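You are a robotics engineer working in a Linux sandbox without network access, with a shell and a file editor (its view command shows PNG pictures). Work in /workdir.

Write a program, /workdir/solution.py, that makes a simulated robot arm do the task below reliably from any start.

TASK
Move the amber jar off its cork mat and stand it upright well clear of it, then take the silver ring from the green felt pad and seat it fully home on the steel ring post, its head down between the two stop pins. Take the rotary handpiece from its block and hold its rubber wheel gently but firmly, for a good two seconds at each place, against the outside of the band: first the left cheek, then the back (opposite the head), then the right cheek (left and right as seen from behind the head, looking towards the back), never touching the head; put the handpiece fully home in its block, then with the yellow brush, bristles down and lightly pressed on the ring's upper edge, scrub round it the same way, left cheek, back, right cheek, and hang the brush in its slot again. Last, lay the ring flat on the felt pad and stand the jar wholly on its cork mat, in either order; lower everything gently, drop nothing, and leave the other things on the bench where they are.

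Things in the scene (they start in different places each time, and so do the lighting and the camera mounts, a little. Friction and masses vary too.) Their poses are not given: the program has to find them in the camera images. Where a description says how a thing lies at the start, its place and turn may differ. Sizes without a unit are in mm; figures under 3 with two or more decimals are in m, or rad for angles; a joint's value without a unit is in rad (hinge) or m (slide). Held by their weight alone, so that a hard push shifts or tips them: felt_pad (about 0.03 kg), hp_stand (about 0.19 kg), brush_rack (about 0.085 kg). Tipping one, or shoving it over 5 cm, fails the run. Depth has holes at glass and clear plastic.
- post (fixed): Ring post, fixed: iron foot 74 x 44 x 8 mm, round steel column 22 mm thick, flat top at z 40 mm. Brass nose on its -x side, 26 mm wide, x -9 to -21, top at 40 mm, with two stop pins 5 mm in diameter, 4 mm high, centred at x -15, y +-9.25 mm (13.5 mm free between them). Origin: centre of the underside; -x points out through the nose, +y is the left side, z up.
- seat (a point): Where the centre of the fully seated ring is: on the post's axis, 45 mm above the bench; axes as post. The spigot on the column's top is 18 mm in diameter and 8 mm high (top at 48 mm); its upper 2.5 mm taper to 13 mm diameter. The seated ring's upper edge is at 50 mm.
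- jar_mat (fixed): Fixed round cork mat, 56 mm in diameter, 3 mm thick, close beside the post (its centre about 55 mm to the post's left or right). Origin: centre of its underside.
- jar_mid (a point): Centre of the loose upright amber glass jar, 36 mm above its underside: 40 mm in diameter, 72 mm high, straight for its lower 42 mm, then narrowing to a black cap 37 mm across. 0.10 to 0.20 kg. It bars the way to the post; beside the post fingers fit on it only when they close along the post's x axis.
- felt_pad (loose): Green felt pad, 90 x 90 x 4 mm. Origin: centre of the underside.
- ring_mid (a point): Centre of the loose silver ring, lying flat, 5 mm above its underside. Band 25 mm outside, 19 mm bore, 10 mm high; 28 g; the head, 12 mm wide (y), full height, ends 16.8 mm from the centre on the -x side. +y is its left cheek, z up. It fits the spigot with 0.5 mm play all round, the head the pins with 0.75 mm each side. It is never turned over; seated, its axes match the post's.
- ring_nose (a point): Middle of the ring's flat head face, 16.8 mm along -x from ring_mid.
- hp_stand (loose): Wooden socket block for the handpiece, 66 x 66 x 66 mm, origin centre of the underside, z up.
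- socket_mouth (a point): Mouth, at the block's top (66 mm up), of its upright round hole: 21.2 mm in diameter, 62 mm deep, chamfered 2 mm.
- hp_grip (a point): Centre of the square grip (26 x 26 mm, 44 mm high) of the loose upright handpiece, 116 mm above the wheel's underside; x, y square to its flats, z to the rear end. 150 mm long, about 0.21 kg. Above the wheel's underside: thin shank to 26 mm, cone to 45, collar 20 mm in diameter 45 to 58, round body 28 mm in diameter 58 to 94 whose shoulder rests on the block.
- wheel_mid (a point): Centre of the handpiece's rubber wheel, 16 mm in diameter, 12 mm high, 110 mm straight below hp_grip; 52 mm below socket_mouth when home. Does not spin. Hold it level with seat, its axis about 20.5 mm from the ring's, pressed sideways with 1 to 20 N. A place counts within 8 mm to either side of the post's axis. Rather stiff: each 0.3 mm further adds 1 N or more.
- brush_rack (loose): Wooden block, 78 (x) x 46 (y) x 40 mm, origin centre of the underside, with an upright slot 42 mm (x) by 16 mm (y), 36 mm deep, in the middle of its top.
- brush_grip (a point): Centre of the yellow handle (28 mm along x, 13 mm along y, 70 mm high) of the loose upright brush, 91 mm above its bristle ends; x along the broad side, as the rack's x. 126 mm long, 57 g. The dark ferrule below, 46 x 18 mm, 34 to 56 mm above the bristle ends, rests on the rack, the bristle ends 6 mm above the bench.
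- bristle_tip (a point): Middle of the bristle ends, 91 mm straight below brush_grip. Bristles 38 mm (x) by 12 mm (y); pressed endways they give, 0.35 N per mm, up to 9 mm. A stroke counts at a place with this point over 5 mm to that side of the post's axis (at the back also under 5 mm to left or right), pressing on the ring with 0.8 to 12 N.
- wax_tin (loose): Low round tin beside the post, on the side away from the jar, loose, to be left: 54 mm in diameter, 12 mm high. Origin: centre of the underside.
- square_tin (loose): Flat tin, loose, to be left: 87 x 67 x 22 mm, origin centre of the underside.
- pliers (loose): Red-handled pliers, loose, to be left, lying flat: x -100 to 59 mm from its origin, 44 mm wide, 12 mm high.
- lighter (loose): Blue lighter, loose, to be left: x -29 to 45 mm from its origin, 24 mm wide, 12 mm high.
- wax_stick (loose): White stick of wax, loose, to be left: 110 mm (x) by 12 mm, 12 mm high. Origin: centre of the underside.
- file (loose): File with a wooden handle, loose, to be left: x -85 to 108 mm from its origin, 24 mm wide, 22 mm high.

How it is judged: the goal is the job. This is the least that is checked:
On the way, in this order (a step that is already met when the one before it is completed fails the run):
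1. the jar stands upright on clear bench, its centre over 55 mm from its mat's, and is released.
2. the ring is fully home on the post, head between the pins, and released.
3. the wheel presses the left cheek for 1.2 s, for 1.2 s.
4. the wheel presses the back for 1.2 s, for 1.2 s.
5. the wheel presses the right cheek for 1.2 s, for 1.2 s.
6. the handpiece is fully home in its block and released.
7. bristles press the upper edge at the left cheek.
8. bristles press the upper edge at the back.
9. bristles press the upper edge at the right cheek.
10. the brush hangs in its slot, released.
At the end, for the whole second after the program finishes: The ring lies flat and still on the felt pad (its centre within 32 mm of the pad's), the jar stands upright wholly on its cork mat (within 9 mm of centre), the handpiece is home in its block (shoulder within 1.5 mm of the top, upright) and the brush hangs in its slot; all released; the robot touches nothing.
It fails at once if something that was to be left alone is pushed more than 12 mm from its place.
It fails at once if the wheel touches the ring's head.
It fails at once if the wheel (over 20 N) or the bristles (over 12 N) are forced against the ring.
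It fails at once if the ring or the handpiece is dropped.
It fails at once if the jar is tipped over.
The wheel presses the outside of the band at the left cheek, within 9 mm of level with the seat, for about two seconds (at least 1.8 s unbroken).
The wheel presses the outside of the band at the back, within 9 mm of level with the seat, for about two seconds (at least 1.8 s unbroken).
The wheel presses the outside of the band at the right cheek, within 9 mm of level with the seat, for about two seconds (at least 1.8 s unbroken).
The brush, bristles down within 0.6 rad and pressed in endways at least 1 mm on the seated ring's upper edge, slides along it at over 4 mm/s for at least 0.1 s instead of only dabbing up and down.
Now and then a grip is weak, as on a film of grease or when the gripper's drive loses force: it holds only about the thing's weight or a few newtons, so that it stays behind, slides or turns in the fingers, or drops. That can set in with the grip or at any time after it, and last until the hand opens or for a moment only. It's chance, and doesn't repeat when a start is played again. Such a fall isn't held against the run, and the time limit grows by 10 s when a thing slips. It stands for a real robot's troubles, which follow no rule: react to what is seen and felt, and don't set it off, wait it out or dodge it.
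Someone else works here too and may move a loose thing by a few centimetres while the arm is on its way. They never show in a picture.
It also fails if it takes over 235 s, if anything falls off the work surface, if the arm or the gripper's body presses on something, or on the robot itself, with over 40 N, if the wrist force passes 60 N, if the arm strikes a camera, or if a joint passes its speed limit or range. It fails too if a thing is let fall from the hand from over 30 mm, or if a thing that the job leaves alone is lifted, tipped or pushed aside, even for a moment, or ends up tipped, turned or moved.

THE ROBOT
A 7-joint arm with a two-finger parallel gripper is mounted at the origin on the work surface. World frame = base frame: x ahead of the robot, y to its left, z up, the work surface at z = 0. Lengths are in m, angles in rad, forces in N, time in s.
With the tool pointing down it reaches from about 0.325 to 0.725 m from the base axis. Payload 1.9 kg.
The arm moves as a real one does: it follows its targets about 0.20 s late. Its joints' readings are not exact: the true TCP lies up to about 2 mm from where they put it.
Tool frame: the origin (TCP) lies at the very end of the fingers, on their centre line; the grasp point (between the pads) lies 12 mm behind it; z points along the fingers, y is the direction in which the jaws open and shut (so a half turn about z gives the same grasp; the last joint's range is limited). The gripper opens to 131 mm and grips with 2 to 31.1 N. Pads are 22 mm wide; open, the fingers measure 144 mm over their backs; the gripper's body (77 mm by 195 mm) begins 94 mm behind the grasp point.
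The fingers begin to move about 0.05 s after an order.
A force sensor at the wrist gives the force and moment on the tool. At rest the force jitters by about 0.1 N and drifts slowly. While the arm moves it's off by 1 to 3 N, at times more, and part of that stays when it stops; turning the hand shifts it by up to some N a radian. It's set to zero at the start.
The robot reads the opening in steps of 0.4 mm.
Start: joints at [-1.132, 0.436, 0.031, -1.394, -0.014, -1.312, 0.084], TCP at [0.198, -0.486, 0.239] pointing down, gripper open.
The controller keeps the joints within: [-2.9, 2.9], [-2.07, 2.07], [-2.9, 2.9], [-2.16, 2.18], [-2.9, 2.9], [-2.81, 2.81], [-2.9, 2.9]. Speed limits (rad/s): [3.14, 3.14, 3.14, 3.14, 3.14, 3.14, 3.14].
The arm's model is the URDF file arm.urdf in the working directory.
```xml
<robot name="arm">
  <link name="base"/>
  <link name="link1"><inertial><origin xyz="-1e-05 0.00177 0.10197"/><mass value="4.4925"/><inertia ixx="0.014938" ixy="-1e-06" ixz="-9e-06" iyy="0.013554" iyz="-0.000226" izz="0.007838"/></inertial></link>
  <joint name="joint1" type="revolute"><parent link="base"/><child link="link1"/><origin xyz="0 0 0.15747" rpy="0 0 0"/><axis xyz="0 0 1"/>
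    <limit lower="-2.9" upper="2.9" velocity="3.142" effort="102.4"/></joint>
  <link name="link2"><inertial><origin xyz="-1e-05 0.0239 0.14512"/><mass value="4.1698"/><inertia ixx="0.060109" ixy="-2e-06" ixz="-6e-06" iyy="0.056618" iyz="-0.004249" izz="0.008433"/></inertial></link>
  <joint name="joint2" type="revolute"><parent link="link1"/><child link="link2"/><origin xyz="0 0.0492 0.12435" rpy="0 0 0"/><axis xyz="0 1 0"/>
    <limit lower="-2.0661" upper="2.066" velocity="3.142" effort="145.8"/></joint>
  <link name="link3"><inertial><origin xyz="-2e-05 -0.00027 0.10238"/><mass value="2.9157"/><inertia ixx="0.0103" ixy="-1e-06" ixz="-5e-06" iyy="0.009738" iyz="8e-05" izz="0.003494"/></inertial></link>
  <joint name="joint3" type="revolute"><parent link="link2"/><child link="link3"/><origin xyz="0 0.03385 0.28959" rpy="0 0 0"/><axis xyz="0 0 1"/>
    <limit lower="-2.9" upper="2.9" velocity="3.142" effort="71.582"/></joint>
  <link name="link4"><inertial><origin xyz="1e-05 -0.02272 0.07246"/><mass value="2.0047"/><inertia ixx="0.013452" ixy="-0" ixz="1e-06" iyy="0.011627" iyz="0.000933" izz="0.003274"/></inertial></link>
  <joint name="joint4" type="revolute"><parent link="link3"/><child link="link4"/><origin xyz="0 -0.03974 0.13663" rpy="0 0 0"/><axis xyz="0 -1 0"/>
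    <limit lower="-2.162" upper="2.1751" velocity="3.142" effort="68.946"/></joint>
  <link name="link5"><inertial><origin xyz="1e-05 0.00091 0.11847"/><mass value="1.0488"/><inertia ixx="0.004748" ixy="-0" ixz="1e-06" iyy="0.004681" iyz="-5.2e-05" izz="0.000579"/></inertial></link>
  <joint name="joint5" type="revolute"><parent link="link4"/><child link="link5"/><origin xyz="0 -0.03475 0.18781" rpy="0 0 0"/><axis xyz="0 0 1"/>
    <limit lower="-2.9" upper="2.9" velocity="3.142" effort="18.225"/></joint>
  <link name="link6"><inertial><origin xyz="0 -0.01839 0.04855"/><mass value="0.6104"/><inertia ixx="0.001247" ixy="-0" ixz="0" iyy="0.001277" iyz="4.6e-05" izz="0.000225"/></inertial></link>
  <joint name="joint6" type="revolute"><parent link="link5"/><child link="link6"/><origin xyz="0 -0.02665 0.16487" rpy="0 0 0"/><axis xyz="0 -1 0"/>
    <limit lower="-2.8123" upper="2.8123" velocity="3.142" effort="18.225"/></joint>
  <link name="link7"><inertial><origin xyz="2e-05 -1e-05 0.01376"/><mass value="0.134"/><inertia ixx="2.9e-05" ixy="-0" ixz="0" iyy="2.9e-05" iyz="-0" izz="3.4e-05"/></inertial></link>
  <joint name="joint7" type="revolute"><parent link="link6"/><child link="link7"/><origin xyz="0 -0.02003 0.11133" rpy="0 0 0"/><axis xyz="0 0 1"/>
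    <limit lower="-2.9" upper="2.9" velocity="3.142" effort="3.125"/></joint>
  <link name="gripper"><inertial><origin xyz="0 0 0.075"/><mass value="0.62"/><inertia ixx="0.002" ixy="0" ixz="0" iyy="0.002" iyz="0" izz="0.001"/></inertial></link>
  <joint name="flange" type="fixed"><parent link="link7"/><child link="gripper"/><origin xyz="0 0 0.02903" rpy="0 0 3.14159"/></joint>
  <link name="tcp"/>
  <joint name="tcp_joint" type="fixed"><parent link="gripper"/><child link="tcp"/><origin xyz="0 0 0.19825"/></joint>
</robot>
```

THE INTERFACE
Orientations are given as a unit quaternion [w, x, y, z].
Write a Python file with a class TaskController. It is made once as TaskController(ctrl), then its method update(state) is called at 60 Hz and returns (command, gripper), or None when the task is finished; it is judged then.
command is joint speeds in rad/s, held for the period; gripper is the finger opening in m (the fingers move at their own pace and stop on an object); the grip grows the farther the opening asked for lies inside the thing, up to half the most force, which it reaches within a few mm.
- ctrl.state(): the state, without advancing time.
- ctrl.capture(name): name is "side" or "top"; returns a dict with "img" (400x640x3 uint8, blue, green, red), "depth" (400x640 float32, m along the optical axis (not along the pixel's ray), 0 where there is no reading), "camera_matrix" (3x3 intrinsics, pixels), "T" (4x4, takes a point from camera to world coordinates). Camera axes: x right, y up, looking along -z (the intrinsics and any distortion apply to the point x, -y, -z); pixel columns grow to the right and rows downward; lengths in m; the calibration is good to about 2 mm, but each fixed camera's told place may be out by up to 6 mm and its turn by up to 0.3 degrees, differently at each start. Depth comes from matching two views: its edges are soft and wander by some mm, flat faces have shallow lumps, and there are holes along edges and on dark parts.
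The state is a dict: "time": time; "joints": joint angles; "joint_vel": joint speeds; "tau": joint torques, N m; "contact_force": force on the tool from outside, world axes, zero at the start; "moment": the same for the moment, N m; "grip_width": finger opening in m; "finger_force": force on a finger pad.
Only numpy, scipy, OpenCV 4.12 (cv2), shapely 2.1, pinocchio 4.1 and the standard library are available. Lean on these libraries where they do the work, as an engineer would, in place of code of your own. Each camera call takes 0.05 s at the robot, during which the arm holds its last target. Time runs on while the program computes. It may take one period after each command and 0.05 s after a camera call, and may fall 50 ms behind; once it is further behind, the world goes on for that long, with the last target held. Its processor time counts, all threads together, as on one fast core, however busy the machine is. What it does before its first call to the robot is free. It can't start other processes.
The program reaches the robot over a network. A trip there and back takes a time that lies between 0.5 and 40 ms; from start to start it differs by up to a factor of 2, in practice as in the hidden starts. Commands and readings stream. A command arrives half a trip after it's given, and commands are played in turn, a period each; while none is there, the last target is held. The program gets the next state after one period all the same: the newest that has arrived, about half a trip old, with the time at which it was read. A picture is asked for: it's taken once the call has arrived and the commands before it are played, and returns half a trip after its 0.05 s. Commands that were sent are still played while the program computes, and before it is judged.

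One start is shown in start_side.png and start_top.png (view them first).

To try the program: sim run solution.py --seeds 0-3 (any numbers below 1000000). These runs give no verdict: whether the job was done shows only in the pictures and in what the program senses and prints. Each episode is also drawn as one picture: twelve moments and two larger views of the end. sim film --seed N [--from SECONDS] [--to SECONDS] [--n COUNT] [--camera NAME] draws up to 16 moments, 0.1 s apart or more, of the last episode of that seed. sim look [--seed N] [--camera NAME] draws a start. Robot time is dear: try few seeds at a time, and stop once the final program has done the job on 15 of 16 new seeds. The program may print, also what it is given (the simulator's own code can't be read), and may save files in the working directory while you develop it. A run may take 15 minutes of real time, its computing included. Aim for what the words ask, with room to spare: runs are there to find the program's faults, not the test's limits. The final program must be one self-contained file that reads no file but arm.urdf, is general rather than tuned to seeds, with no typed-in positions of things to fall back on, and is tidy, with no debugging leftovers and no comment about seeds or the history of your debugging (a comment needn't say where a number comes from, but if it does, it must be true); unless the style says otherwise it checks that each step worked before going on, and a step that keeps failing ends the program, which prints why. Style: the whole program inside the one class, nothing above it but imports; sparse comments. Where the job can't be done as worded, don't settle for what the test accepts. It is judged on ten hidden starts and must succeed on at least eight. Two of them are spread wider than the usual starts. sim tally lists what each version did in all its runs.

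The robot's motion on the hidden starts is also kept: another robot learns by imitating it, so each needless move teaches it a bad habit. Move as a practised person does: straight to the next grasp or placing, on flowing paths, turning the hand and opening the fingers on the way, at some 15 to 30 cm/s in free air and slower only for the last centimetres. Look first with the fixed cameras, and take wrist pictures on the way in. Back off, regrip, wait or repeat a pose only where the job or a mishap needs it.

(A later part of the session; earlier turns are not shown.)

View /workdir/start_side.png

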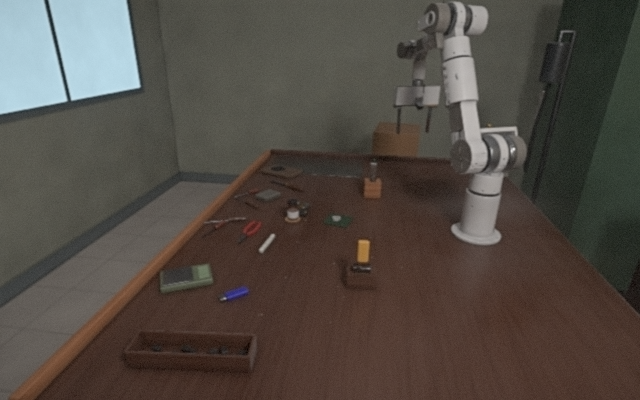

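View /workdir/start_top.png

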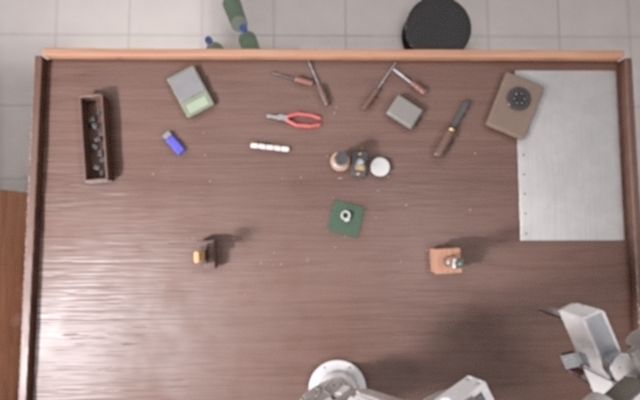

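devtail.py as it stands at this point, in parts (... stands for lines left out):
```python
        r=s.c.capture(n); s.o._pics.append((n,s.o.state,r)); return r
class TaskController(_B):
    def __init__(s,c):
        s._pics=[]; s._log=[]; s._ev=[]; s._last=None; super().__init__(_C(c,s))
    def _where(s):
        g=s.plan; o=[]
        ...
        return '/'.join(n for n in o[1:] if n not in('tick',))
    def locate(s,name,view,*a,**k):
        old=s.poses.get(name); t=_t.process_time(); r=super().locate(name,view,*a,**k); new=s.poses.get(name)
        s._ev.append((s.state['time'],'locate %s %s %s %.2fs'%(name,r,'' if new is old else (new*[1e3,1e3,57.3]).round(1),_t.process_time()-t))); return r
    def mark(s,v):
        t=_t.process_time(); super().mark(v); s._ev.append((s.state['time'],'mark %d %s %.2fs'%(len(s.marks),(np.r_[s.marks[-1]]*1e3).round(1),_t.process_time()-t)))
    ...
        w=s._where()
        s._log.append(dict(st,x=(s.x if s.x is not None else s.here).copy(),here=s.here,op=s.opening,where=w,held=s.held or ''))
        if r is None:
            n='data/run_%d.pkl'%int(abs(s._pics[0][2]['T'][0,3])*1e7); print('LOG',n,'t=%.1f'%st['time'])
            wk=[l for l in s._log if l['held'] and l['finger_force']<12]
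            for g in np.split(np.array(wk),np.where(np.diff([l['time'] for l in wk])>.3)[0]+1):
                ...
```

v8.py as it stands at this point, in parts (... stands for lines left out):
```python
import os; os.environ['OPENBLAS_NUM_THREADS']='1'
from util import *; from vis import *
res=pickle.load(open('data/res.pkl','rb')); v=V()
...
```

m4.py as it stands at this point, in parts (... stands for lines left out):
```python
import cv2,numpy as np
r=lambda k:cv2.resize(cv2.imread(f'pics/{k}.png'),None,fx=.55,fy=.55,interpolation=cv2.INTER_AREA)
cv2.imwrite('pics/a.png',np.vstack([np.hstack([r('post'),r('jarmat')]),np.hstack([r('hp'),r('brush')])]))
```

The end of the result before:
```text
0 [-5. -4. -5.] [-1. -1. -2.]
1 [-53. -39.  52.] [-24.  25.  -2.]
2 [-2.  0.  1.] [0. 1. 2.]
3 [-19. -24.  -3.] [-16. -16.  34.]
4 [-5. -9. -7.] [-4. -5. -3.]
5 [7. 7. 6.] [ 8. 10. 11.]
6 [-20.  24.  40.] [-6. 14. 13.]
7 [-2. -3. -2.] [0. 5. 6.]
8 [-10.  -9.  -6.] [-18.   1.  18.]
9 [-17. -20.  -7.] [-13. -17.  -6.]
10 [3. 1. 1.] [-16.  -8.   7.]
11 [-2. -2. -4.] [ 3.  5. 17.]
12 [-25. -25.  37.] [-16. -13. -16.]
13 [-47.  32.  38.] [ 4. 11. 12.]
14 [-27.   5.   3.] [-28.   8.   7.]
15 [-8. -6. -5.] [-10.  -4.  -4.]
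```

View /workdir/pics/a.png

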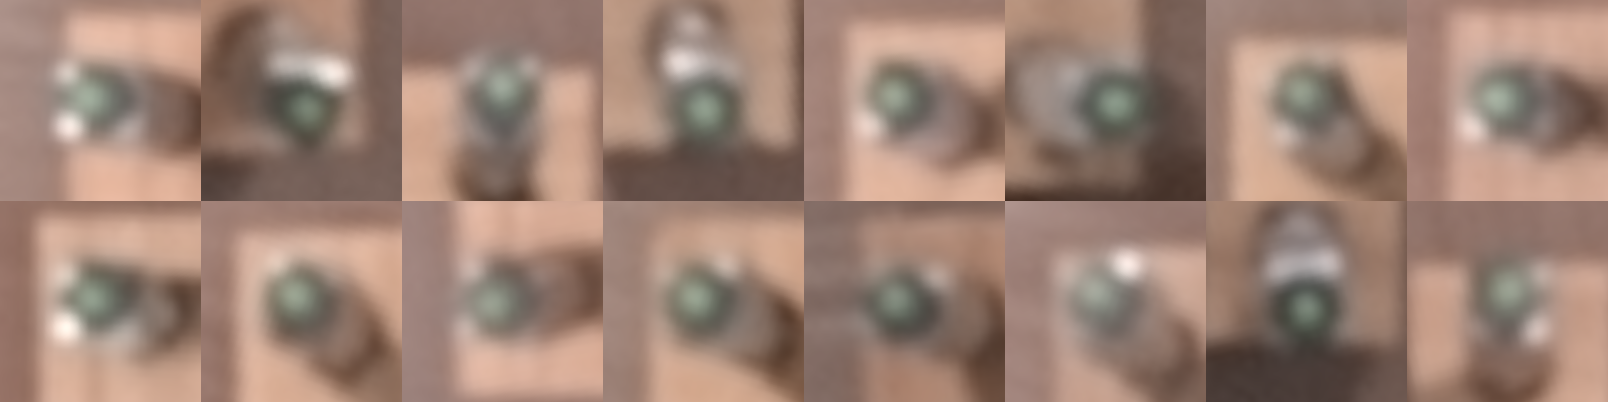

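```bash
cd /workdir; python3 - <<'E'
s=open('solution.py').read()
a=s.index("    # Width between the pads"); b=s.index("    def forward(self")
s=s[:a]+'''    FIRM = 13.5
    PLACES = (np.pi / 2, 0.0, -np.pi / 2)

    # Width between the pads, opening on the way in, and how far the thing reaches below and above the TCP.
    WIDTH = dict(jar=0.040, ring=0.025, handpiece=0.026, brush=0.013)
    OPENING = dict(jar=0.072, ring=0.050, handpiece=0.062, brush=0.046)
    BELOW = dict(jar=0.021, ring=0.0022, handpiece=0.099, brush=0.068)
    ABOVE = dict(jar=0.051, ring=0.008, handpiece=0.051, brush=0.058)
    TOP = dict(jar=0.075, post=0.050, handpiece=0.158, brush=0.132, block=0.066, rack=0.040)
    HOLDER = dict(handpiece="block", brush="rack")
    STOWED_TIP = dict(handpiece=0.008, brush=0.006)

    class Mishap(Exception):
        pass

    class Slip(Mishap):
        pass

    def __init__(self, ctrl):
        cv2.setNumThreads(1)
        self.ctrl = ctrl
        self.model = pin.buildModelFromUrdf("arm.urdf")
        self.data = self.model.createData()
        self.tcp = self.model.getFrameId("tcp")
        self.shapes = self.make_shapes()
        self.cameras, self.poses, self.rough, self.side_views, self.marks = {}, {}, {}, {}, []
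        self.wrenches, self.heights, self.squeezes = deque(maxlen=15), deque(maxlen=8), deque(maxlen=3)
        self.state = self.hand = self.here = self.q = self.x = None
        self.held = self.origin = self.seat = self.spot = None
        self.hang = self.rise = 0.0
        self.opening = 0.131
        self.slipped = self.seated = self.scrubbed = False
        self.unpolished = list(self.PLACES)
        self.plan = self.job()

    def update(self, state):
        self.state = state
        self.hand = self.forward(state["joints"])
        self.here = np.r_[self.hand.translation, np.arctan2(self.hand.rotation[1, 0], self.hand.rotation[0, 0])]
        self.wrenches.append(np.r_[state["contact_force"], state["moment"]])
        self.heights.append(self.here[2])
        self.squeezes.append(state["finger_force"])
        try:
            next(self.plan)
        except StopIteration:
            return None
        except self.Mishap as why:
            print(f"Stopped: {why}")
            return None
        speeds = (self.inverse(self.x) - self.q) / self.DT
        speeds /= max(1.0, abs(speeds).max() / 2.6)
        self.q = self.q + speeds * self.DT
        return speeds, self.opening

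    # ---- The job ----

    def job(self):
        yield from self.survey()
        for step in (self.park_jar, self.seat_ring, self.polish, self.scrub, self.return_ring, self.return_jar):
            trouble = None
            for _ in range(6):
                try:
                    if trouble:
                        yield from self.recover(trouble)
                    yield from step()
                    break
                except self.Mishap as why:
                    trouble = why
                    print(f"{step.__name__} at {self.state['time']:.1f} s: {why}")
            else:
                raise self.Mishap(f"{step.__name__} keeps failing: {trouble}")
        yield from self.follow([self.x, self.x + (self.rise + 0.02) * self.UP])
        yield from self.wait(0.2)

    def survey(self):
        # The arm takes up its sag on the first commands, so the target is read again once it has settled.
        self.q, self.x = self.state["joints"].copy(), self.here.copy()
        yield from self.wait(0.4)
        side, view = self.look("side"), self.look("top", frames=3)
        for name in ("jar", "post", "pad", "ring", "handpiece", "brush"):
            if not self.locate(name, view):
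                raise self.Mishap(f"cannot find the {name}")
        self.poses["mat"] = self.poses["jar"].copy()
        self.side_views = {name: self.side_offset(name, side) for name in (*self.WIDTH, "block", "rack")}
        self.spot = self.free_spot(view)
        yield from self.wait(0.05)
        self.q, self.x = self.state["joints"].copy(), self.here.copy()
        self.mark(view)

    def park_jar(self):
        yield from self.pick("jar", self.jar_grasp)
        yaw = (self.x[3] + self.poses["ring"][2]) / 2
        yield from self.set_down(np.r_[self.to_arm(self.spot), self.hang, yaw])

    def seat_ring(self):
        yield from self.pick("ring", self.ring_grasp)
        if self.ring_on_post():
            raise self.Mishap("the ring lies loose on the post")
        seat = self.target("post", 0.040 + self.hang)
        yield from self.hop(seat + 0.009 * self.UP, 0.008, 0.012, end_speed=0.007)
        yield from self.thread(seat[2])
        self.seat, self.seated = np.r_[self.here[:3], self.x[3]], True
        self.poses["ring"] = self.poses["post"].copy()
        yield from self.release()

    def thread(self, home):
        """Lowers the ring over the spigot, circling if it lands on top and twisting if the head lands on a pin."""
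        zero, yaw = self.wrench(), self.x[3]
        circled = twisted = loaded = 0.0
        for _ in range(int(14 / self.DT)):
            force, left = self.force(zero), self.here[2] - home
            self.comply(force, 2.5, 0.007)
            loaded = loaded + self.DT if force[2] > 1.5 else 0.0
            stuck = loaded > 0.05 and np.ptp(self.heights) < 0.0002
            if left < -0.002:
                break
            if stuck and left < 0.0012:
                return
            if stuck and left > 0.006 and (circled or loaded > 0.6):
                circled += self.DT
                self.x[:2] += 0.003 * circled * self.rot(4 * circled)[:, 0] * self.DT
            elif stuck and left <= 0.006 and (twisted or loaded > 0.4):
                twisted += self.DT
                self.x[3] = yaw + np.interp(twisted, [0, 0.7, 2.1, 4.2, 7], [0, 0.11, -0.11, 0.22, -0.22])
            yield from self.tick()
        raise self.Mishap("the ring will not go home")

    def polish(self):
        if not self.unpolished:
            return
        yield from self.pick("handpiece", lambda: self.tool_grasp("handpiece", np.pi / 2))
        yield from self.hop(self.wheel_at(self.unpolished[0], 0.024), 0.075, 0.02)
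        while self.unpolished:
            yield from self.press_wheel(self.unpolished[0])
            angle = self.unpolished.pop(0)
            if self.unpolished:
                u = np.linspace(0, 1, 40)
                angles = angle - np.pi / 4 * (1 - np.cos(np.pi * u))
                radii = 0.023 + 0.006 * np.sin(np.pi * u)
                yield from self.follow([self.x, *map(self.wheel_at, angles, radii)])
        yield from self.follow([self.x, self.wheel_at(self.PLACES[-1], 0.025)], end_speed=0.02)
        if (yield from self.stow()) > 0.007:
            self.unpolished = list(self.PLACES)
            raise self.Slip("the handpiece had slid down, so the wheel ran too low")

    def wheel_at(self, angle, radius):
        # The hand turns to press along the jaws' travel; pressed across it, the handpiece pivots on the pads.
        return self.around(angle, radius, 0.041 + self.hang, np.interp(abs(angle), [0, np.pi / 2], [-1.42, -0.15]))

    def press_wheel(self, angle):
        outward = self.rot(self.poses["post"][2] + angle)[:, 0]
        yield from self.wait(0.1)
        zero, pressed = self.wrench(6), 0.0
        for _ in range(int(8 / self.DT)):
            force = self.force(zero)[:2] @ outward
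            self.x[:2] -= outward * np.interp(force, [0.2, 2.4, 6.5, 9.0], [0.008, 0, 0, -0.008]) * self.DT
            pressed = pressed + self.DT if force > 1.5 else 0.0
            if pressed > 2.1:
                return
            if (self.here - self.seat)[:2] @ outward + 0.001 * force < 0.016:
                break
            yield from self.tick()
        raise self.Mishap("the wheel does not bear on the ring")

    def scrub(self):
        if self.scrubbed:
            return
        yield from self.pick("brush", lambda: self.tool_grasp("brush", np.pi))
        edge = 0.050 + self.hang
        yield from self.hop(self.around(np.pi / 2, 0.011, edge + 0.008), 0.052, 0.016, 0.02, check=self.check_brush)
        zero = self.wrench()
        while self.here[2] > edge - 0.0045 and self.force(zero)[2] < 2.5:
            self.x[2] = max(self.x[2] - 0.02 * self.DT, edge - 0.006)
            yield from self.tick()
        z, forces = self.here[2] - 0.0008, []
        for u in np.linspace(0, 1, 270):
            self.x = self.around(np.pi / 2 * np.cos(np.pi * u) + 0.4 * np.sin(10 * np.pi * u), 0.011, z)
            yield from self.tick()
            forces.append(self.force(zero)[2])
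            z += 0.003 * max(forces[-1] - 3.0, 0.0) * self.DT
        if np.reshape(forces, (3, -1)).mean(axis=1).min() < 0.9:
            raise self.Mishap("the bristles did not bear on the ring")
        self.scrubbed = True
        yield from self.stow()

    def return_ring(self):
        if not self.seated and self.apart("ring", "pad") < 0.02:
            return
        yield from self.pick("ring", self.ring_grasp)
        yield from self.lay_ring()

    def lay_ring(self):
        self.seated = False
        yield from self.set_down(self.target("pad", 0.004 + self.hang, self.x[3]), rise=0.02)

    def return_jar(self):
        yield from self.pick("jar", self.jar_grasp)
        yield from self.set_down(self.target("mat", 0.003 + self.hang, self.along_post()))

    # ---- Handling ----

    def along_post(self):
        return self.nearest(self.poses["post"][2] + np.pi / 2, self.x[3], np.pi)

    def jar_grasp(self):
        z = self.BELOW["jar"] + 0.003 * (self.apart("jar", "mat") < 0.028)
        yaw = self.along_post()
        return self.target("jar", z, yaw if self.apart("jar", "post") < 0.1 else (yaw + self.x[3]) / 2)

    def ring_on_post(self):
        return self.apart("ring", "post") < 0.015

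    def ring_grasp(self):
        if self.ring_on_post():
            return self.target("post", 0.040 + self.BELOW["ring"]) if self.seat is None else self.seat.copy()
        on_pad = abs((self.poses["ring"] - self.poses["pad"])[:2] @ self.rot(self.poses["pad"][2])).max() < 0.045
        on_foot = (abs((self.poses["ring"] - self.poses["post"])[:2] @ self.rot(self.poses["post"][2])) < [0.037, 0.022]).all()
        floor = max(0.004 * on_pad, 0.008 * on_foot, 0.003 * (self.apart("ring", "mat") < 0.028))
        return self.target("ring", floor + self.BELOW["ring"])

    def tool_grasp(self, name, symmetry):
        yaw = self.nearest(self.poses[name][2], self.poses["post"][2], symmetry)
        return self.target(name, self.STOWED_TIP[name] + self.BELOW[name], yaw)

    def pick(self, name, grasp):
        goal = grasp()
        if np.linalg.norm((goal - self.x)[:2]) < 0.006:
            yield from self.follow([self.x, np.r_[self.x[:2], goal[2], self.x[3]]], speed=0.1)
        else:
            if name in self.refresh(self.look("top")):
                raise self.Mishap(f"cannot find the {name}")
            yield from self.hop(grasp(), self.rise, self.ABOVE[name] + 0.018, opening=self.OPENING[name],
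                                check=None if name == "ring" and self.ring_on_post() else lambda: self.check_place(name))
        yield from self.wait(0.1)
        zero = self.wrench(8)
        yield from self.close(name)
        if name == "handpiece":
            yield from self.square_up(np.copysign(1.0, (self.wrench(8) - zero)[5]))
        self.origin, self.rise = self.x.copy(), self.ABOVE[name] + 0.015
        if not -0.0025 < self.state["grip_width"] - self.WIDTH[name] < 0.004:
            raise self.Mishap(f"the fingers missed the {name}")
        self.held, self.hang, self.slipped = name, self.BELOW[name], False
        view = self.look("top")
        self.mark(view)
        self.refresh(view)

    def close(self, name):
        width, widths = self.WIDTH[name], deque(maxlen=4)
        for _ in range(60):
            self.opening = max(width - 0.012, min(self.opening - 0.0007, width + 0.010))
            yield
            widths.append(self.state["grip_width"])
            if min(self.squeezes) > self.FIRM and np.ptp(widths) < 0.0002:
                break

    def square_up(self, way):
        """The square grip can jam askew between the pads; the extra width tells by how much."""
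        for _ in range(2):
            extra = self.state["grip_width"] - self.WIDTH["handpiece"]
            if not 0.0012 < extra < 0.012:
                return
            self.opening = self.state["grip_width"] + extra + 0.004
            yield from self.follow([self.x, self.x + [0, 0, 0, way * extra / 0.019]])
            yield from self.wait(0.05)
            yield from self.close("handpiece")
            way = -way

    def set_down(self, goal, rise=0.008):
        yield from self.hop(goal + (0.005 + 0.008 * self.slipped) * self.UP, rise, 0.005, end_speed=0.012)
        if (yield from self.lower(goal[2], 0.012)) < -0.006 and not self.slipped:
            raise self.Mishap(f"the {self.held} did not touch down")
        yield from self.release()

    def stow(self):
        """Puts the held tool home and returns how far it had slid down in the fingers."""
        name, holder = self.held, self.HOLDER[self.held]
        depth, slack = self.TOP[holder] - self.STOWED_TIP[name], 0.75 * self.ABOVE[name] * self.slipped
        self.refresh(self.look("top"))
        home = self.origin + np.insert(self.poses[holder] - self.poses[name], 2, 0.0)
        yield from self.hop(home + (depth + slack + 0.004) * self.UP, 0.014 + slack, 0.016, end_speed=0.025,
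                            check=lambda: self.check_place(holder))
        across = [(0, 0.0025), (0, -0.0025)] if name == "brush" else []
        for shift in [(0, 0), *across, *((0.005 * k, 0) for k in (1, -1, 2, -2, 3, -3))]:
            if any(shift):
                above = np.r_[home[:2] + self.rot(home[3]) @ shift, self.here[2] + 0.011, home[3]]
                yield from self.follow([self.x, np.r_[self.x[:2], above[2:]], above])
            left = yield from self.lower(home[2], 0.03 if self.slipped or any(shift) else 0.045)
            if left < depth - 0.012 or (name == "brush" and self.slipped and not (yield from self.gives_way())):
                self.poses[name] = self.poses[holder].copy()
                yield from self.release()
                return left
        raise self.Mishap(f"the {name} will not go into its {holder}")

    def gives_way(self):
        """Tells bristles standing on the rack from the ferrule resting on it."""
        z = self.here[2]
        self.x[2] -= 0.002
        yield from self.wait(0.6)
        return z - self.here[2] > 0.0007

    def release(self):
        name, self.held, self.hang = self.held, None, 0.0
        if name not in self.HOLDER:
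            self.poses[name] = np.r_[2 * self.here[:2] - self.to_arm(self.here[:2]), self.x[3]]
            self.rough.pop(name, None)
        self.x[2] = self.here[2]
        self.rise, self.opening = self.ABOVE[name] + 0.015, self.OPENING[name]
        for _ in range(60):
            yield
            if self.state["grip_width"] > self.WIDTH[name] + 0.008:
                return
        raise self.Mishap("the fingers do not open")

    def recover(self, trouble):
        """Gets the hand empty; then, unless the thing is known to be between the fingers, looks again."""
        name, known = self.held, isinstance(trouble, self.Slip)
        if name:
            self.slipped = True
            lift = self.here - self.origin
            at_origin = known and np.linalg.norm(lift[:2]) < 0.003 and lift[2] < self.ABOVE[name] + 0.01
            if at_origin:
                self.x = self.origin + max(lift[2], 0.0) * self.UP
            if self.state["grip_width"] < self.WIDTH[name] - 0.008:
                self.held, self.hang, known = None, 0.0, at_origin
            elif at_origin or name == "jar":
                yield from self.wait(0.3)
                floor = self.origin[2] if at_origin else self.hang
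                if self.here[2] > floor + 0.001:
                    yield from self.lower(floor, 0.02, limit=0.001)
                yield from self.release()
            elif name == "ring":
                known = False
                yield from self.lay_ring()
            else:
                if not known:
                    yield from self.step_aside()
                yield from self.stow()
        if not (known or name in self.HOLDER and self.state["grip_width"] > self.WIDTH[name]):
            self.opening = max(self.opening, self.state["grip_width"] + 0.025)
            yield from self.step_aside()
        elif name:
            self.opening = self.OPENING[name]
            yield from self.wait(0.15)

    def step_aside(self):
        """Swings the arm out from under the top camera, to the side where it hides least."""
        bearing = np.arctan2(self.x[1], self.x[0])
        turn = 0.45 if bearing < 0.2 else -0.6
        reach = np.clip(np.linalg.norm(self.x[:2]), 0.38, 0.5)
        z = max(self.x[2] + 0.02, 0.11 + self.hang)
        yield from self.hop(np.r_[reach * self.rot(bearing + turn)[:, 0], max(z, 0.19), self.x[3]], max(0.02, self.rise), 0.0)
        yield from self.wait(0.2)
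        self.rise = 0.0
        self.refresh(self.look("top", frames=2))

    def lower(self, home, speed, limit=0.007):
        """Goes down until the held thing is carried from below; returns the height left above home."""
        load = 3.2 if self.held in ("jar", "handpiece") else 2.0
        zero, loaded = self.wrench(), 0.0
        for _ in range(int(10 / self.DT)):
            force, left = self.force(zero), self.here[2] - home
            self.comply(force, load, np.clip(3.0 * (self.x[2] - home), 0.007, speed))
            loaded = loaded + self.DT if force[2] > 0.7 * load else 0.0
            if loaded > (0.04 if left < 0.001 else 0.5) or left < -limit:
                break
            yield from self.tick()
        return left

    def comply(self, force, load, speed):
        """One period of pressing down with a given load while giving way sideways."""
        if force[2] < 0.6 * load:
            self.x[2] -= speed * self.DT
        else:
            self.x[2] = max(self.x[2] + 0.0006 * np.clip(force[2] - load, -3, 3) * self.DT, self.here[2] - 0.0008)
        side = force[:2] - np.clip(force[:2], -0.25, 0.25)
        self.x[:2] += np.clip(0.002 * side, -0.006, 0.006) * self.DT

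    def wrench(self, count=15):
        return np.mean(list(self.wrenches)[-count:], axis=0)

    def force(self, zero):
        # The side force comes from the moment, which is far quieter than the force reading.
        wrench, lever = self.wrench(3) - zero, self.FLANGE + self.hang
        return np.array([-wrench[4] / lever, wrench[3] / lever, wrench[2]])

    # ---- Motion ----

'''+s[b:]
a=s.index("    def tick(self"); b=s.index("    def wait(self")
s=s[:a]+'''    def tick(self):
        yield
        if self.held and not self.slipped:
            if max(self.squeezes) < self.FIRM or self.state["grip_width"] < self.WIDTH[self.held] - 0.0025:
                raise self.Slip(f"the grip on the {self.held} gave way")

'''+s[b:]
a=s.index("    def hop(self"); b=s.index("    def target(self")
s=s[:a]+'''    def hop(self, goal, rise, drop, end_speed=0.0, opening=None, check=None):
        """Straight up by rise, over what is in the way in one curve, straight down by drop."""
        start = self.x.copy()
        span = np.linalg.norm((goal - start)[:2])
        bend, arch = min(0.5, 0.09 / max(span, 1e-6)), min(0.025, span / 4)
        leave, enter = np.array([0, start[2] + rise]), np.array([1, goal[2] + drop])
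        first, second = leave + [0, arch if rise else 0], enter + [0, arch if drop else 0]
        u = np.linspace(0, 1, 30)[:, None]
        obstacles = self.obstacles(start, goal)
        for _ in range(25):
            a, b = first + bend * (second - first), second + bend * (first - second)
            curve = np.vstack([[0, start[2]], (1 - u) ** 2 * leave + 2 * u * (1 - u) * first + u ** 2 * a, a + u * (b - a),
                               (1 - u) ** 2 * b + 2 * u * (1 - u) * second + u ** 2 * enter, [1, goal[2]]])
            path = start + curve[:, :1] * (goal - start)
            path[:, 2] = curve[:, 1]
            short = np.zeros(len(path))
            for xy, radius, height in obstacles:
                short = np.maximum(short, (np.linalg.norm(path[:, :2] - xy, axis=1) < radius) * (height - path[:, 2]))
            if short.max() <= 0:
                break
            along = curve[short.argmax(), 0]
            first[1] += 0.012 * (1 - along)
            second[1] += 0.012 * along

        def on_the_way(done, left):
            nonlocal check
            if opening and (done > rise + 0.05 or left < drop + 0.02):
                self.opening = opening
            if check and left < drop + 0.01:
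                check()
                check = None
        self.rise = 0.0
        yield from self.follow(path, end_speed, on_the_way=on_the_way)

    def obstacles(self, start, goal):
        """Discs (centre, radius, least TCP height) to be cleared by the fingers or their load, and by the hand's body."""
        found = []
        for name, radius in (("jar", 0.02), ("post", 0.02), ("handpiece", 0.047), ("brush", 0.045)):
            if name == self.held:
                name = self.HOLDER.get(name)
            if name:
                xy, top = self.to_arm(self.poses[name][:2]), self.TOP[name]
                room = min(np.linalg.norm(xy - start[:2]), np.linalg.norm(xy - goal[:2])) - 0.015
                margin = 0.035 if self.held in self.HOLDER else 0.015
                if room > 0.02:
                    found.append((xy, min(room, radius + (0.03 if self.held else 0.05)), top + self.hang + margin))
                    found.append((xy, min(room, 0.125), top - 0.09))
        return found

    def follow(self, path, end_speed=0.0, speed=SPEED, on_the_way=None):
        """Runs along the path, slowing for its bends and its end; stops on a bump."""
        path, scale = np.array(path), np.array([1, 1, 1, self.TURN_RADIUS])
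        along = np.r_[0, np.cumsum(np.linalg.norm(np.diff(path, axis=0) * scale, axis=1) + 1e-7)]
        s = np.linspace(0, along[-1], int(along[-1] / 0.002) + 8)
        points = np.column_stack([np.interp(s, along, column) for column in path.T])
        bend = np.linalg.norm(np.gradient(np.gradient(points * scale, s, axis=0), s, axis=0), axis=1)
        limit = np.minimum(speed, np.sqrt(self.ACCEL / (abs(ndimage.uniform_filter1d(bend, 5)) + 1e-6)))
        limit = np.minimum(limit, max(end_speed, 0.02) + 3.5 * (s[-1] - s))
        limit[0], limit[-1] = 0.0, end_speed
        v = np.sqrt((limit ** 2 + 2 * self.ACCEL * abs(s[:, None] - s)).min(axis=1))
        times = np.r_[0, np.cumsum(2 * np.diff(s) / (v[1:] + v[:-1]))]
        for t in np.arange(self.DT, times[-1] + self.DT, self.DT):
            done = np.interp(t, times, s)
            self.x = np.array([np.interp(done, along, column) for column in path.T])
            yield from self.tick()
            jolt = self.force(np.mean(list(self.wrenches)[:6], axis=0))
            touched = not self.held and self.state["finger_force"] > 0.3
            if t > 0.6 and (touched or np.linalg.norm(jolt) > 6.5) or np.linalg.norm(jolt) > 20:
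                self.x = np.r_[self.here[:3], self.nearest(self.here[3], self.x[3], 2 * np.pi)] + 0.003 * self.UP
                self.rise = 0.05
                raise self.Mishap("bumped into something")
            if on_the_way:
                on_the_way(done, s[-1] - done)

    def apart(self, one, other):
        return np.linalg.norm((self.poses[one] - self.poses[other])[:2])

'''+s[b:]
s=s.replace("def around(self, angle, radius, z):","def around(self, angle, radius, z, turn=0.0):").replace("[:, 0], z, yaw]","[:, 0], z, yaw + turn]")
a=s.index("    @staticmethod\n    def at_height"); b=s.index("    @staticmethod\n    def nearest"); s=s[:a]+s[b:]
a=s.index("    def free_spot"); b=s.index("    # ---- Seeing")
s=s[:a]+'''    def free_spot(self, view):
        """Clear bench for the jar: near, reached over clear bench, and off the later routes to the post."""
        jar, ring, post, handpiece, brush = (self.poses[name][:2] for name in ("jar", "ring", "post", "handpiece", "brush"))
        height = cv2.GaussianBlur(np.nan_to_num(view.points[..., 2]), (0, 0), 1.2)
        taken = view.points[((height > 0.0055) | self.green(view)) & np.isfinite(view.depth)][::2, :2]
        others = spatial.cKDTree(taken[np.linalg.norm(taken - jar, axis=1) > 0.04])
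        spots = jar + np.mgrid[-0.3:0.3:0.012, -0.3:0.3:0.012].reshape(2, -1).T
        spots = spots[abs(np.linalg.norm(spots, axis=1) - 0.525) < 0.16]

        def room(xy):
            return np.minimum(others.query(xy, distance_upper_bound=0.07)[0], 0.07)

        def distance(*corners):
            return shapely.distance(shapely.points(spots), shapely.LineString(corners + corners))
        way = np.min([room(jar + u * (spots - jar)) for u in (0.2, 0.4, 0.6, 0.8)], axis=0)
        needs = [0.055 - room(spots), 0.10 - distance(jar), 0.11 - distance(post),
                 0.135 - distance(handpiece), 0.135 - distance(brush)]
        wishes = [2 * (0.022 - way)] + [0.06 - distance(thing, post) for thing in (ring, handpiece, brush)]
        cost = distance(jar) + distance(ring) + 30 * np.maximum(needs, 0).sum(axis=0) + 4 * np.maximum(wishes, 0).sum(axis=0)
        return spots[cost.argmin()]

'''+s[b:]
s=s.replace('''        normal, rhs = np.diag([0.006, 0.006, 0.003, 0.003]) ** 2, np.zeros(4)
        normal = np.linalg.inv(normal)
''','''        normal, rhs = np.diag(1 / np.array([0.006, 0.006, 0.005, 0.003]) ** 2), np.zeros(4)
''')
a=s.index("    def candidates"); b=s.index("    @staticmethod\n    def box")
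s=s[:a]+'''    def candidates(self, name, view):
        """Rough positions of whatever looks like the thing from above."""
        x, y, z = cv2.split(view.points)
        reach = (x > 0.15) & (x * x + y * y < 0.78 ** 2)

        def patches(mask, least):
            mask = cv2.morphologyEx(np.uint8(mask & reach), cv2.MORPH_OPEN, np.ones((3, 3)))
            _, labels, stats, _ = cv2.connectedComponentsWithStats(mask)
            return [view.points[v:v + h, u:u + w][labels[v:v + h, u:u + w] == k]
                    for k, (u, v, w, h, area) in enumerate(stats) if k and least <= area < 2000]
        if name == "pad":
            return [np.array(cv2.minAreaRect(p[:, :2].copy())[0]) for p in patches(self.green(view), 500)]
        if name == "ring":
            pixel = view.cam.eye[2] / view.cam.matrix[0, 0]
            band = np.exp(-((pixel * np.hypot(*np.mgrid[-6:7, -6:7]) - 0.011) / 0.0055) ** 2)
            match = cv2.matchTemplate(view.image[..., 0].copy(), np.float32(band), cv2.TM_CCOEFF_NORMED)
            match = np.pad(match, 6) * (reach & (z < 0.06))
            ray = view.cam.rays[np.unravel_index(match.argmax(), match.shape)]
            return [(view.cam.eye + ray * (0.014 - view.cam.eye[2]) / ray[2])[:2]] if match.max() > 0.6 else []
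        floor, low, high, least = dict(jar=(0.057, 0.067, 0.085, 60), post=(0.028, 0.036, 0.057, 35),
                                       handpiece=(0.09, 0.142, 0.17, 25), brush=(0.085, 0.11, 0.141, 25),
                                       block=(0.05, 0.06, 0.078, 350), rack=(0.028, 0.034, 0.052, 220))[name]
        tops = [(p, np.percentile(p[:, 2], 95)) for p in patches(z > floor, least) if name != "jar" or len(p) < 300]
        return [p[p[:, 2] > top - 0.018, :2].mean(axis=0) for p, top in tops if low < top < high]

    def hidden(self, name, view, xy):
        pose = np.r_[xy, self.poses[name][2]]
        outline = np.vstack([self.pixels(view.cam, part, pose) for part in self.shapes[name].parts])
        (u0, v0), (u1, v1) = np.maximum(outline.min(axis=0) - 7, 0).astype(int), (outline.max(axis=0) + 8).astype(int)
        return (view.points[v0:v1, u0:u1, 2] > 0.175).sum() > 3

    def locate(self, name, view):
        """Updates the thing's pose. False if it is not to be seen although the arm does not cover its place."""
        known = self.poses.get(name)
        anchor = self.poses.get(name, self.poses.get("jar", np.zeros(3)))[:2]
        found = [xy for xy in self.candidates(name, view) if known is None or not self.hidden(name, view, xy)]
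        rough = min(found, key=lambda xy: np.linalg.norm(xy - anchor), default=None)
        if known is not None and self.hidden(name, view, anchor) and (not found or np.linalg.norm(rough - anchor) > 0.07):
            return True
        if not found:
            return False
        if name in self.rough and np.linalg.norm(rough - self.rough[name]) < 0.007:
            return True
        shape = self.shapes[name]
        tries = [self.fit(view, shape, [*rough + shape.lead * self.rot(yaw)[:, 0], yaw], 3) for yaw in shape.yaws]
        pose = min(tries, key=lambda result: result[1])[0]
        for _ in range(2):
            pose, _ = self.fit(view, shape, pose, 6)
        if shape.period:
            pose[2] = self.nearest(pose[2], 0.0 if known is None or name == "ring" else known[2], shape.period)
        self.poses[name], self.rough[name] = pose, rough
        if name in self.HOLDER:
            self.poses[self.HOLDER[name]], self.rough[self.HOLDER[name]] = pose.copy(), pose[:2]
        return True

    def refresh(self, view):
        """Follows whatever has been moved; returns the names of things that are missing."""
        names = ["pad"] + [self.HOLDER.get(name) if name == self.held else name for name in self.WIDTH]
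        missing = [name for name in names if name and not (name == "ring" and self.seated) and not self.locate(name, view)]
        mat = self.poses["mat"]
        if "mat" not in self.rough and self.apart("jar", "mat") > 0.07 and not self.hidden("mat", view, mat[:2]):
            self.poses["mat"], self.rough["mat"] = self.fit(view, self.shapes["mat"], mat, 6)[0], mat[:2]
        return missing

    def side_offset(self, name, view):
        """Where the side camera sees the thing, relative to its known place, and with how many pixels."""
        xy = self.poses[name][:2]
        if name == "ring":
            cam = view.cam
            flat = (cam.eye + cam.rays * ((0.01 - cam.eye[2]) / np.minimum(cam.rays[..., 2:], -0.01)))[..., :2] - np.float32(xy)
            near = np.hypot(flat[..., 0], 0.8 * flat[..., 1]) < 0.026
            if np.mean(view.points[near][:, 2] < 0.022) < 0.93:
                return None
            red = view.image[near][:, 2]
            seen = flat[near][red > 1.5 * np.percentile(red, 25) + 35]
        else:
            low, high = dict(jar=(0.056, 0.08), handpiece=(0.09, 0.14), brush=(0.08, 0.12),
                             block=(0.02, 0.05), rack=(0.015, 0.032))[name]
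            seen = view.points[(view.points[..., 2] > low) & (view.points[..., 2] < high)][:, :2] - xy
            seen = seen[np.linalg.norm(seen, axis=1) < 0.075]
        return (np.median(seen, axis=0) if len(seen) else np.zeros(2)), len(seen)

    def check_place(self, name):
        """A last look from the side, as the hand is about to go down and hides the thing from above."""
        before, now = self.side_views[name], self.side_offset(name, self.look("side"))
        print("SIDE", name, before and now and (((now[0]-before[0])*1e3).round(1), before[1], now[1]))

    def check_brush(self):
        self.look("side")

'''+s[b:]
s=s.replace("turns=period > 0,","period=period,").replace("grain=12, turns=False","grain=12, period=0.0").replace("[:2 + shape.turns]","[:3 if shape.period else 2]")
s=s.replace("disc(17, 70, 74, 2)","disc(17.5, 60, 73, 2)").replace("            mat=shape(","            block=shape([block, disc(12, 66, 66, 3)], [1, 2], np.pi / 2, 4),\n            rack=shape([rack, box(-21, 21, 8, 40, 40, 3)], [1, 2], np.pi, 6),\n            mat=shape(")
open('solution.py','w').write(s)
s=open('devtail.py').read()
s=s.replace("        s._ev.append((s.state['time'],'locate","        if old is not None and new is not old and (np.linalg.norm((new-old)[:2])>.004 or name not in('jar','ring')): print('MOVED %.1f'%s.state['time'],name,((new-old)*[1e3,1e3,57.3]).round(1))\n        if new is not old or not r: s._ev.append((s.state['time'],'locate")
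s=s.replace("    def mark(","""    def lower(s,*a,**k):
        r=yield from super().lower(*a,**k); s._lefts.append('%s %.1f'%(s.held[0],r*1e3)); return r
    def thread(s,h):
        t=s.state['time']; x=s.x.copy(); yield from super().thread(h); s._lefts.append('SEAT %.1f %.1fs %s'%((s.here[2]-h)*1e3,s.state['time']-t,((s.here-x)[[0,1,3]]*[1e3,1e3,57.3]).round(1)))
    def square_up(s,w):
        a=s.state['grip_width']; y=s.x[3]; yield from super().square_up(w)
        if a>.0265: s._lefts.append('SQ %.1f>%.1f way %d turn %.0f'%(a*1e3,s.state['grip_width']*1e3,w,(s.x[3]-y)*57.3))
    def mark(""").replace("s._last=None","s._lefts=[]").replace("'t=%.1f'%st['time'])","'t=%.1f'%st['time'],' | '.join(s._lefts))")
open('devtail.py','w').write(s)
E
cat > v13.py <<'E'
import os; os.environ['OPENBLAS_NUM_THREADS']='1'
from util import *; from solution import TaskController as TC; import time
np.set_printoptions(precision=1,suppress=True,linewidth=220)
class C:
    def __init__(s,D): s.D=D; s.i=0
    def capture(s,n): s.i+=1; return s.D[n][s.i%6]
out=[]
for s in range(16):
    T=TC(C(load(s))); sd=T.look('side'); v=T.look('top',3)
    ok=[T.locate(n,v) for n in ("jar", "post", "pad", "ring", "handpiece", "brush")]; T.poses['mat']=T.poses['jar']
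    t=time.time(); sp=T.free_spot(v); t1=time.time(); old=dict(T.poses); miss=T.refresh(T.look('top')); t2=time.time()
    band = np.exp(-((.0029 * np.hypot(*np.mgrid[-6:7, -6:7]) - 0.011) / 0.0055) ** 2); m=np.pad(cv2.matchTemplate(v.image[..., 0].copy(), np.float32(band), cv2.TM_CCOEFF_NORMED),6)*((v.points[...,0]>.15)&(np.linalg.norm(v.points,axis=2)<.78)&(v.points[...,2]<.06)); a=m.max(); cv2.circle(m,np.unravel_index(m.argmax(),m.shape)[::-1],6,0,-1)
    print(s,all(ok),miss,[k for k in old if old[k] is not T.poses[k]],'%.2f %.3f'%(t1-t,t2-t1),'ncc %.2f %.2f'%(a,m.max()),T.poses['ring']*[1e3,1e3,57.3],*[(lambda r:r and '%s %d'%(r[0]*1e3,r[1]))(T.side_offset(n,sd)) for n in (*T.WIDTH,'block','rack')])
    im=v.image.astype(np.uint8); cv2.circle(im,T.project(v.cam,np.r_[sp,0]).astype(int),7,(0,0,255)); out.append(im[60:300,120:540])
cv2.imwrite('pics/a.png',np.vstack([np.hstack(out[k*4:k*4+4]) for k in range(4)]))
E
python3 v13.py
```

View /workdir/pics/a.png

```text
0 True [] [] 0.01 0.015 ncc 0.87 0.63 [495.7 -87.5  -3.4] [-3.1 10.9] 51 [-6.2  6. ] 26 [-4.  12.7] 151 [1.9 2.7] 53 [-10.6  34.3] 259 [-6.7 21.3] 90
1 True [] [] 0.01 0.015 ncc 0.82 0.61 [428.3 -98.3  48.2] [ 8.4 -8.4] 22 [ 2.1 -1.6] 16 [5.5 2.2] 56 [3.7 0.4] 101 [-0.7 23.9] 128 [-0.2 20.5] 147
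2 True [] [] 0.02 0.013 ncc 0.90 0.58 [506.   -9.1 -23.5] [ 6.7 18.4] 34 [2.9 8.7] 27 [ 1.7 14.4] 143 [7.8 1.8] 41 [-5.  32.5] 317 [ 3.5 28.3] 75
3 True [] [] 0.01 0.014 ncc 0.89 0.59 [429.4 104.6  22.5] [-0.4  9.3] 41 [-4.8  5.8] 23 [-4.9  7.1] 69 [-2.8  5.5] 83 [ 0.6 34.1] 140 [-4.  25.1] 161
4 True [] [] 0.01 0.015 ncc 0.89 0.58 [ 489.7 -108.5    3.1] [3.3 8.2] 36 [3.4 2.2] 15 [1.2 9.1] 127 [ 8.7 -8.9] 38 [-7.6 31.2] 266 [13.9 15.6] 82
5 True [] [] 0.01 0.014 ncc 0.87 0.56 [460.4  41.7  18.8] [-0.1 11.5] 58 [-1.3  6.4] 20 [2.3 8.2] 56 [-6.7  4.3] 93 [ 0.3 30.9] 125 [-7.9 22.8] 167
6 True [] [] 0.01 0.012 ncc 0.82 0.58 [436.3  76.9  27.3] [ 1.  14.2] 53 [-4.2  0.3] 20 [-0.8 13.5] 116 [ 4.2 -3.1] 46 [ 2.5 33.2] 260 [ 5.8 19.4] 82
7 True [] [] 0.01 0.014 ncc 0.88 0.65 [469.7 -88.2 -51.8] [ 9.6 16.2] 60 [8.  4.9] 21 [10.  13.8] 111 [11.3 -6.2] 44 [ 5.7 36.9] 236 [ 9.2 23.1] 76
8 True [] [] 0.01 0.015 ncc 0.88 0.60 [441.3 -51.6 -35.6] [-4.2 13.3] 43 [-3.   2.2] 23 [-2.  10.1] 113 [ 0.  -3.9] 41 [-5.  32.4] 219 [-0.7 20. ] 93
9 True [] [] 0.01 0.015 ncc 0.88 0.60 [466.2 -82.2  27.5] [-0.3  7.9] 44 [ 0.1 -4.1] 16 [-1.8  6.3] 107 [ 1. -9.] 38 [-5.2 25.4] 224 [ 2.3 13.3] 66
10 True [] [] 0.01 0.013 ncc 0.85 0.62 [ 414.4 -154.5   -4.4] [ 0.7 18.8] 21 [-0.3  6.4] 12 [-0.2 18.4] 153 [-0.6  2.3] 27 [-0.8 40. ] 260 [ 5.6 25.4] 90
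11 True [] [] 0.01 0.012 ncc 0.86 0.59 [429.1  97.2  -0.1] [8.4 3.2] 65 [ 9.2 -3.2] 35 [8.5 7.3] 125 [10.  -3.7] 39 [ 5.4 26.6] 234 [ 2.  18.2] 100
12 True [] [] 0.01 0.015 ncc 0.82 0.53 [449.9  72.6 -32.6] [ 7.  16.3] 49 [ 5.6 10.6] 23 [ 1.3 16.5] 129 [10.3  6.2] 48 [-3.1 38.5] 269 [ 5.3 25.4] 98
13 True [] [] 0.01 0.018 ncc 0.83 0.57 [538.3  93.6  14.8] [4.3 2.1] 33 [ 1.2 -4.5] 24 [-1.3 11.1] 141 [ 1.7 -2.7] 50 [-7.3 29. ] 262 [ 0.1 17.5] 85
14 True [] [] 0.01 0.014 ncc 0.89 0.59 [438.   84.8  16.2] [13.2  3.8] 34 [ 1.  -3.5] 22 [8.5 6. ] 55 [5.8 1.8] 94 [ 3.  26.2] 133 [ 7.7 14.9] 142
15 True [] [] 0.01 0.013 ncc 0.90 0.61 [454.9  26.4  21.9] [-4.3 10.2] 41 [-12.8  -5.9] 6 [-3.9 14.6] 154 [-5.2  2.6] 33 [-5.4 31.4] 284 [-12.7  24.1] 96
```

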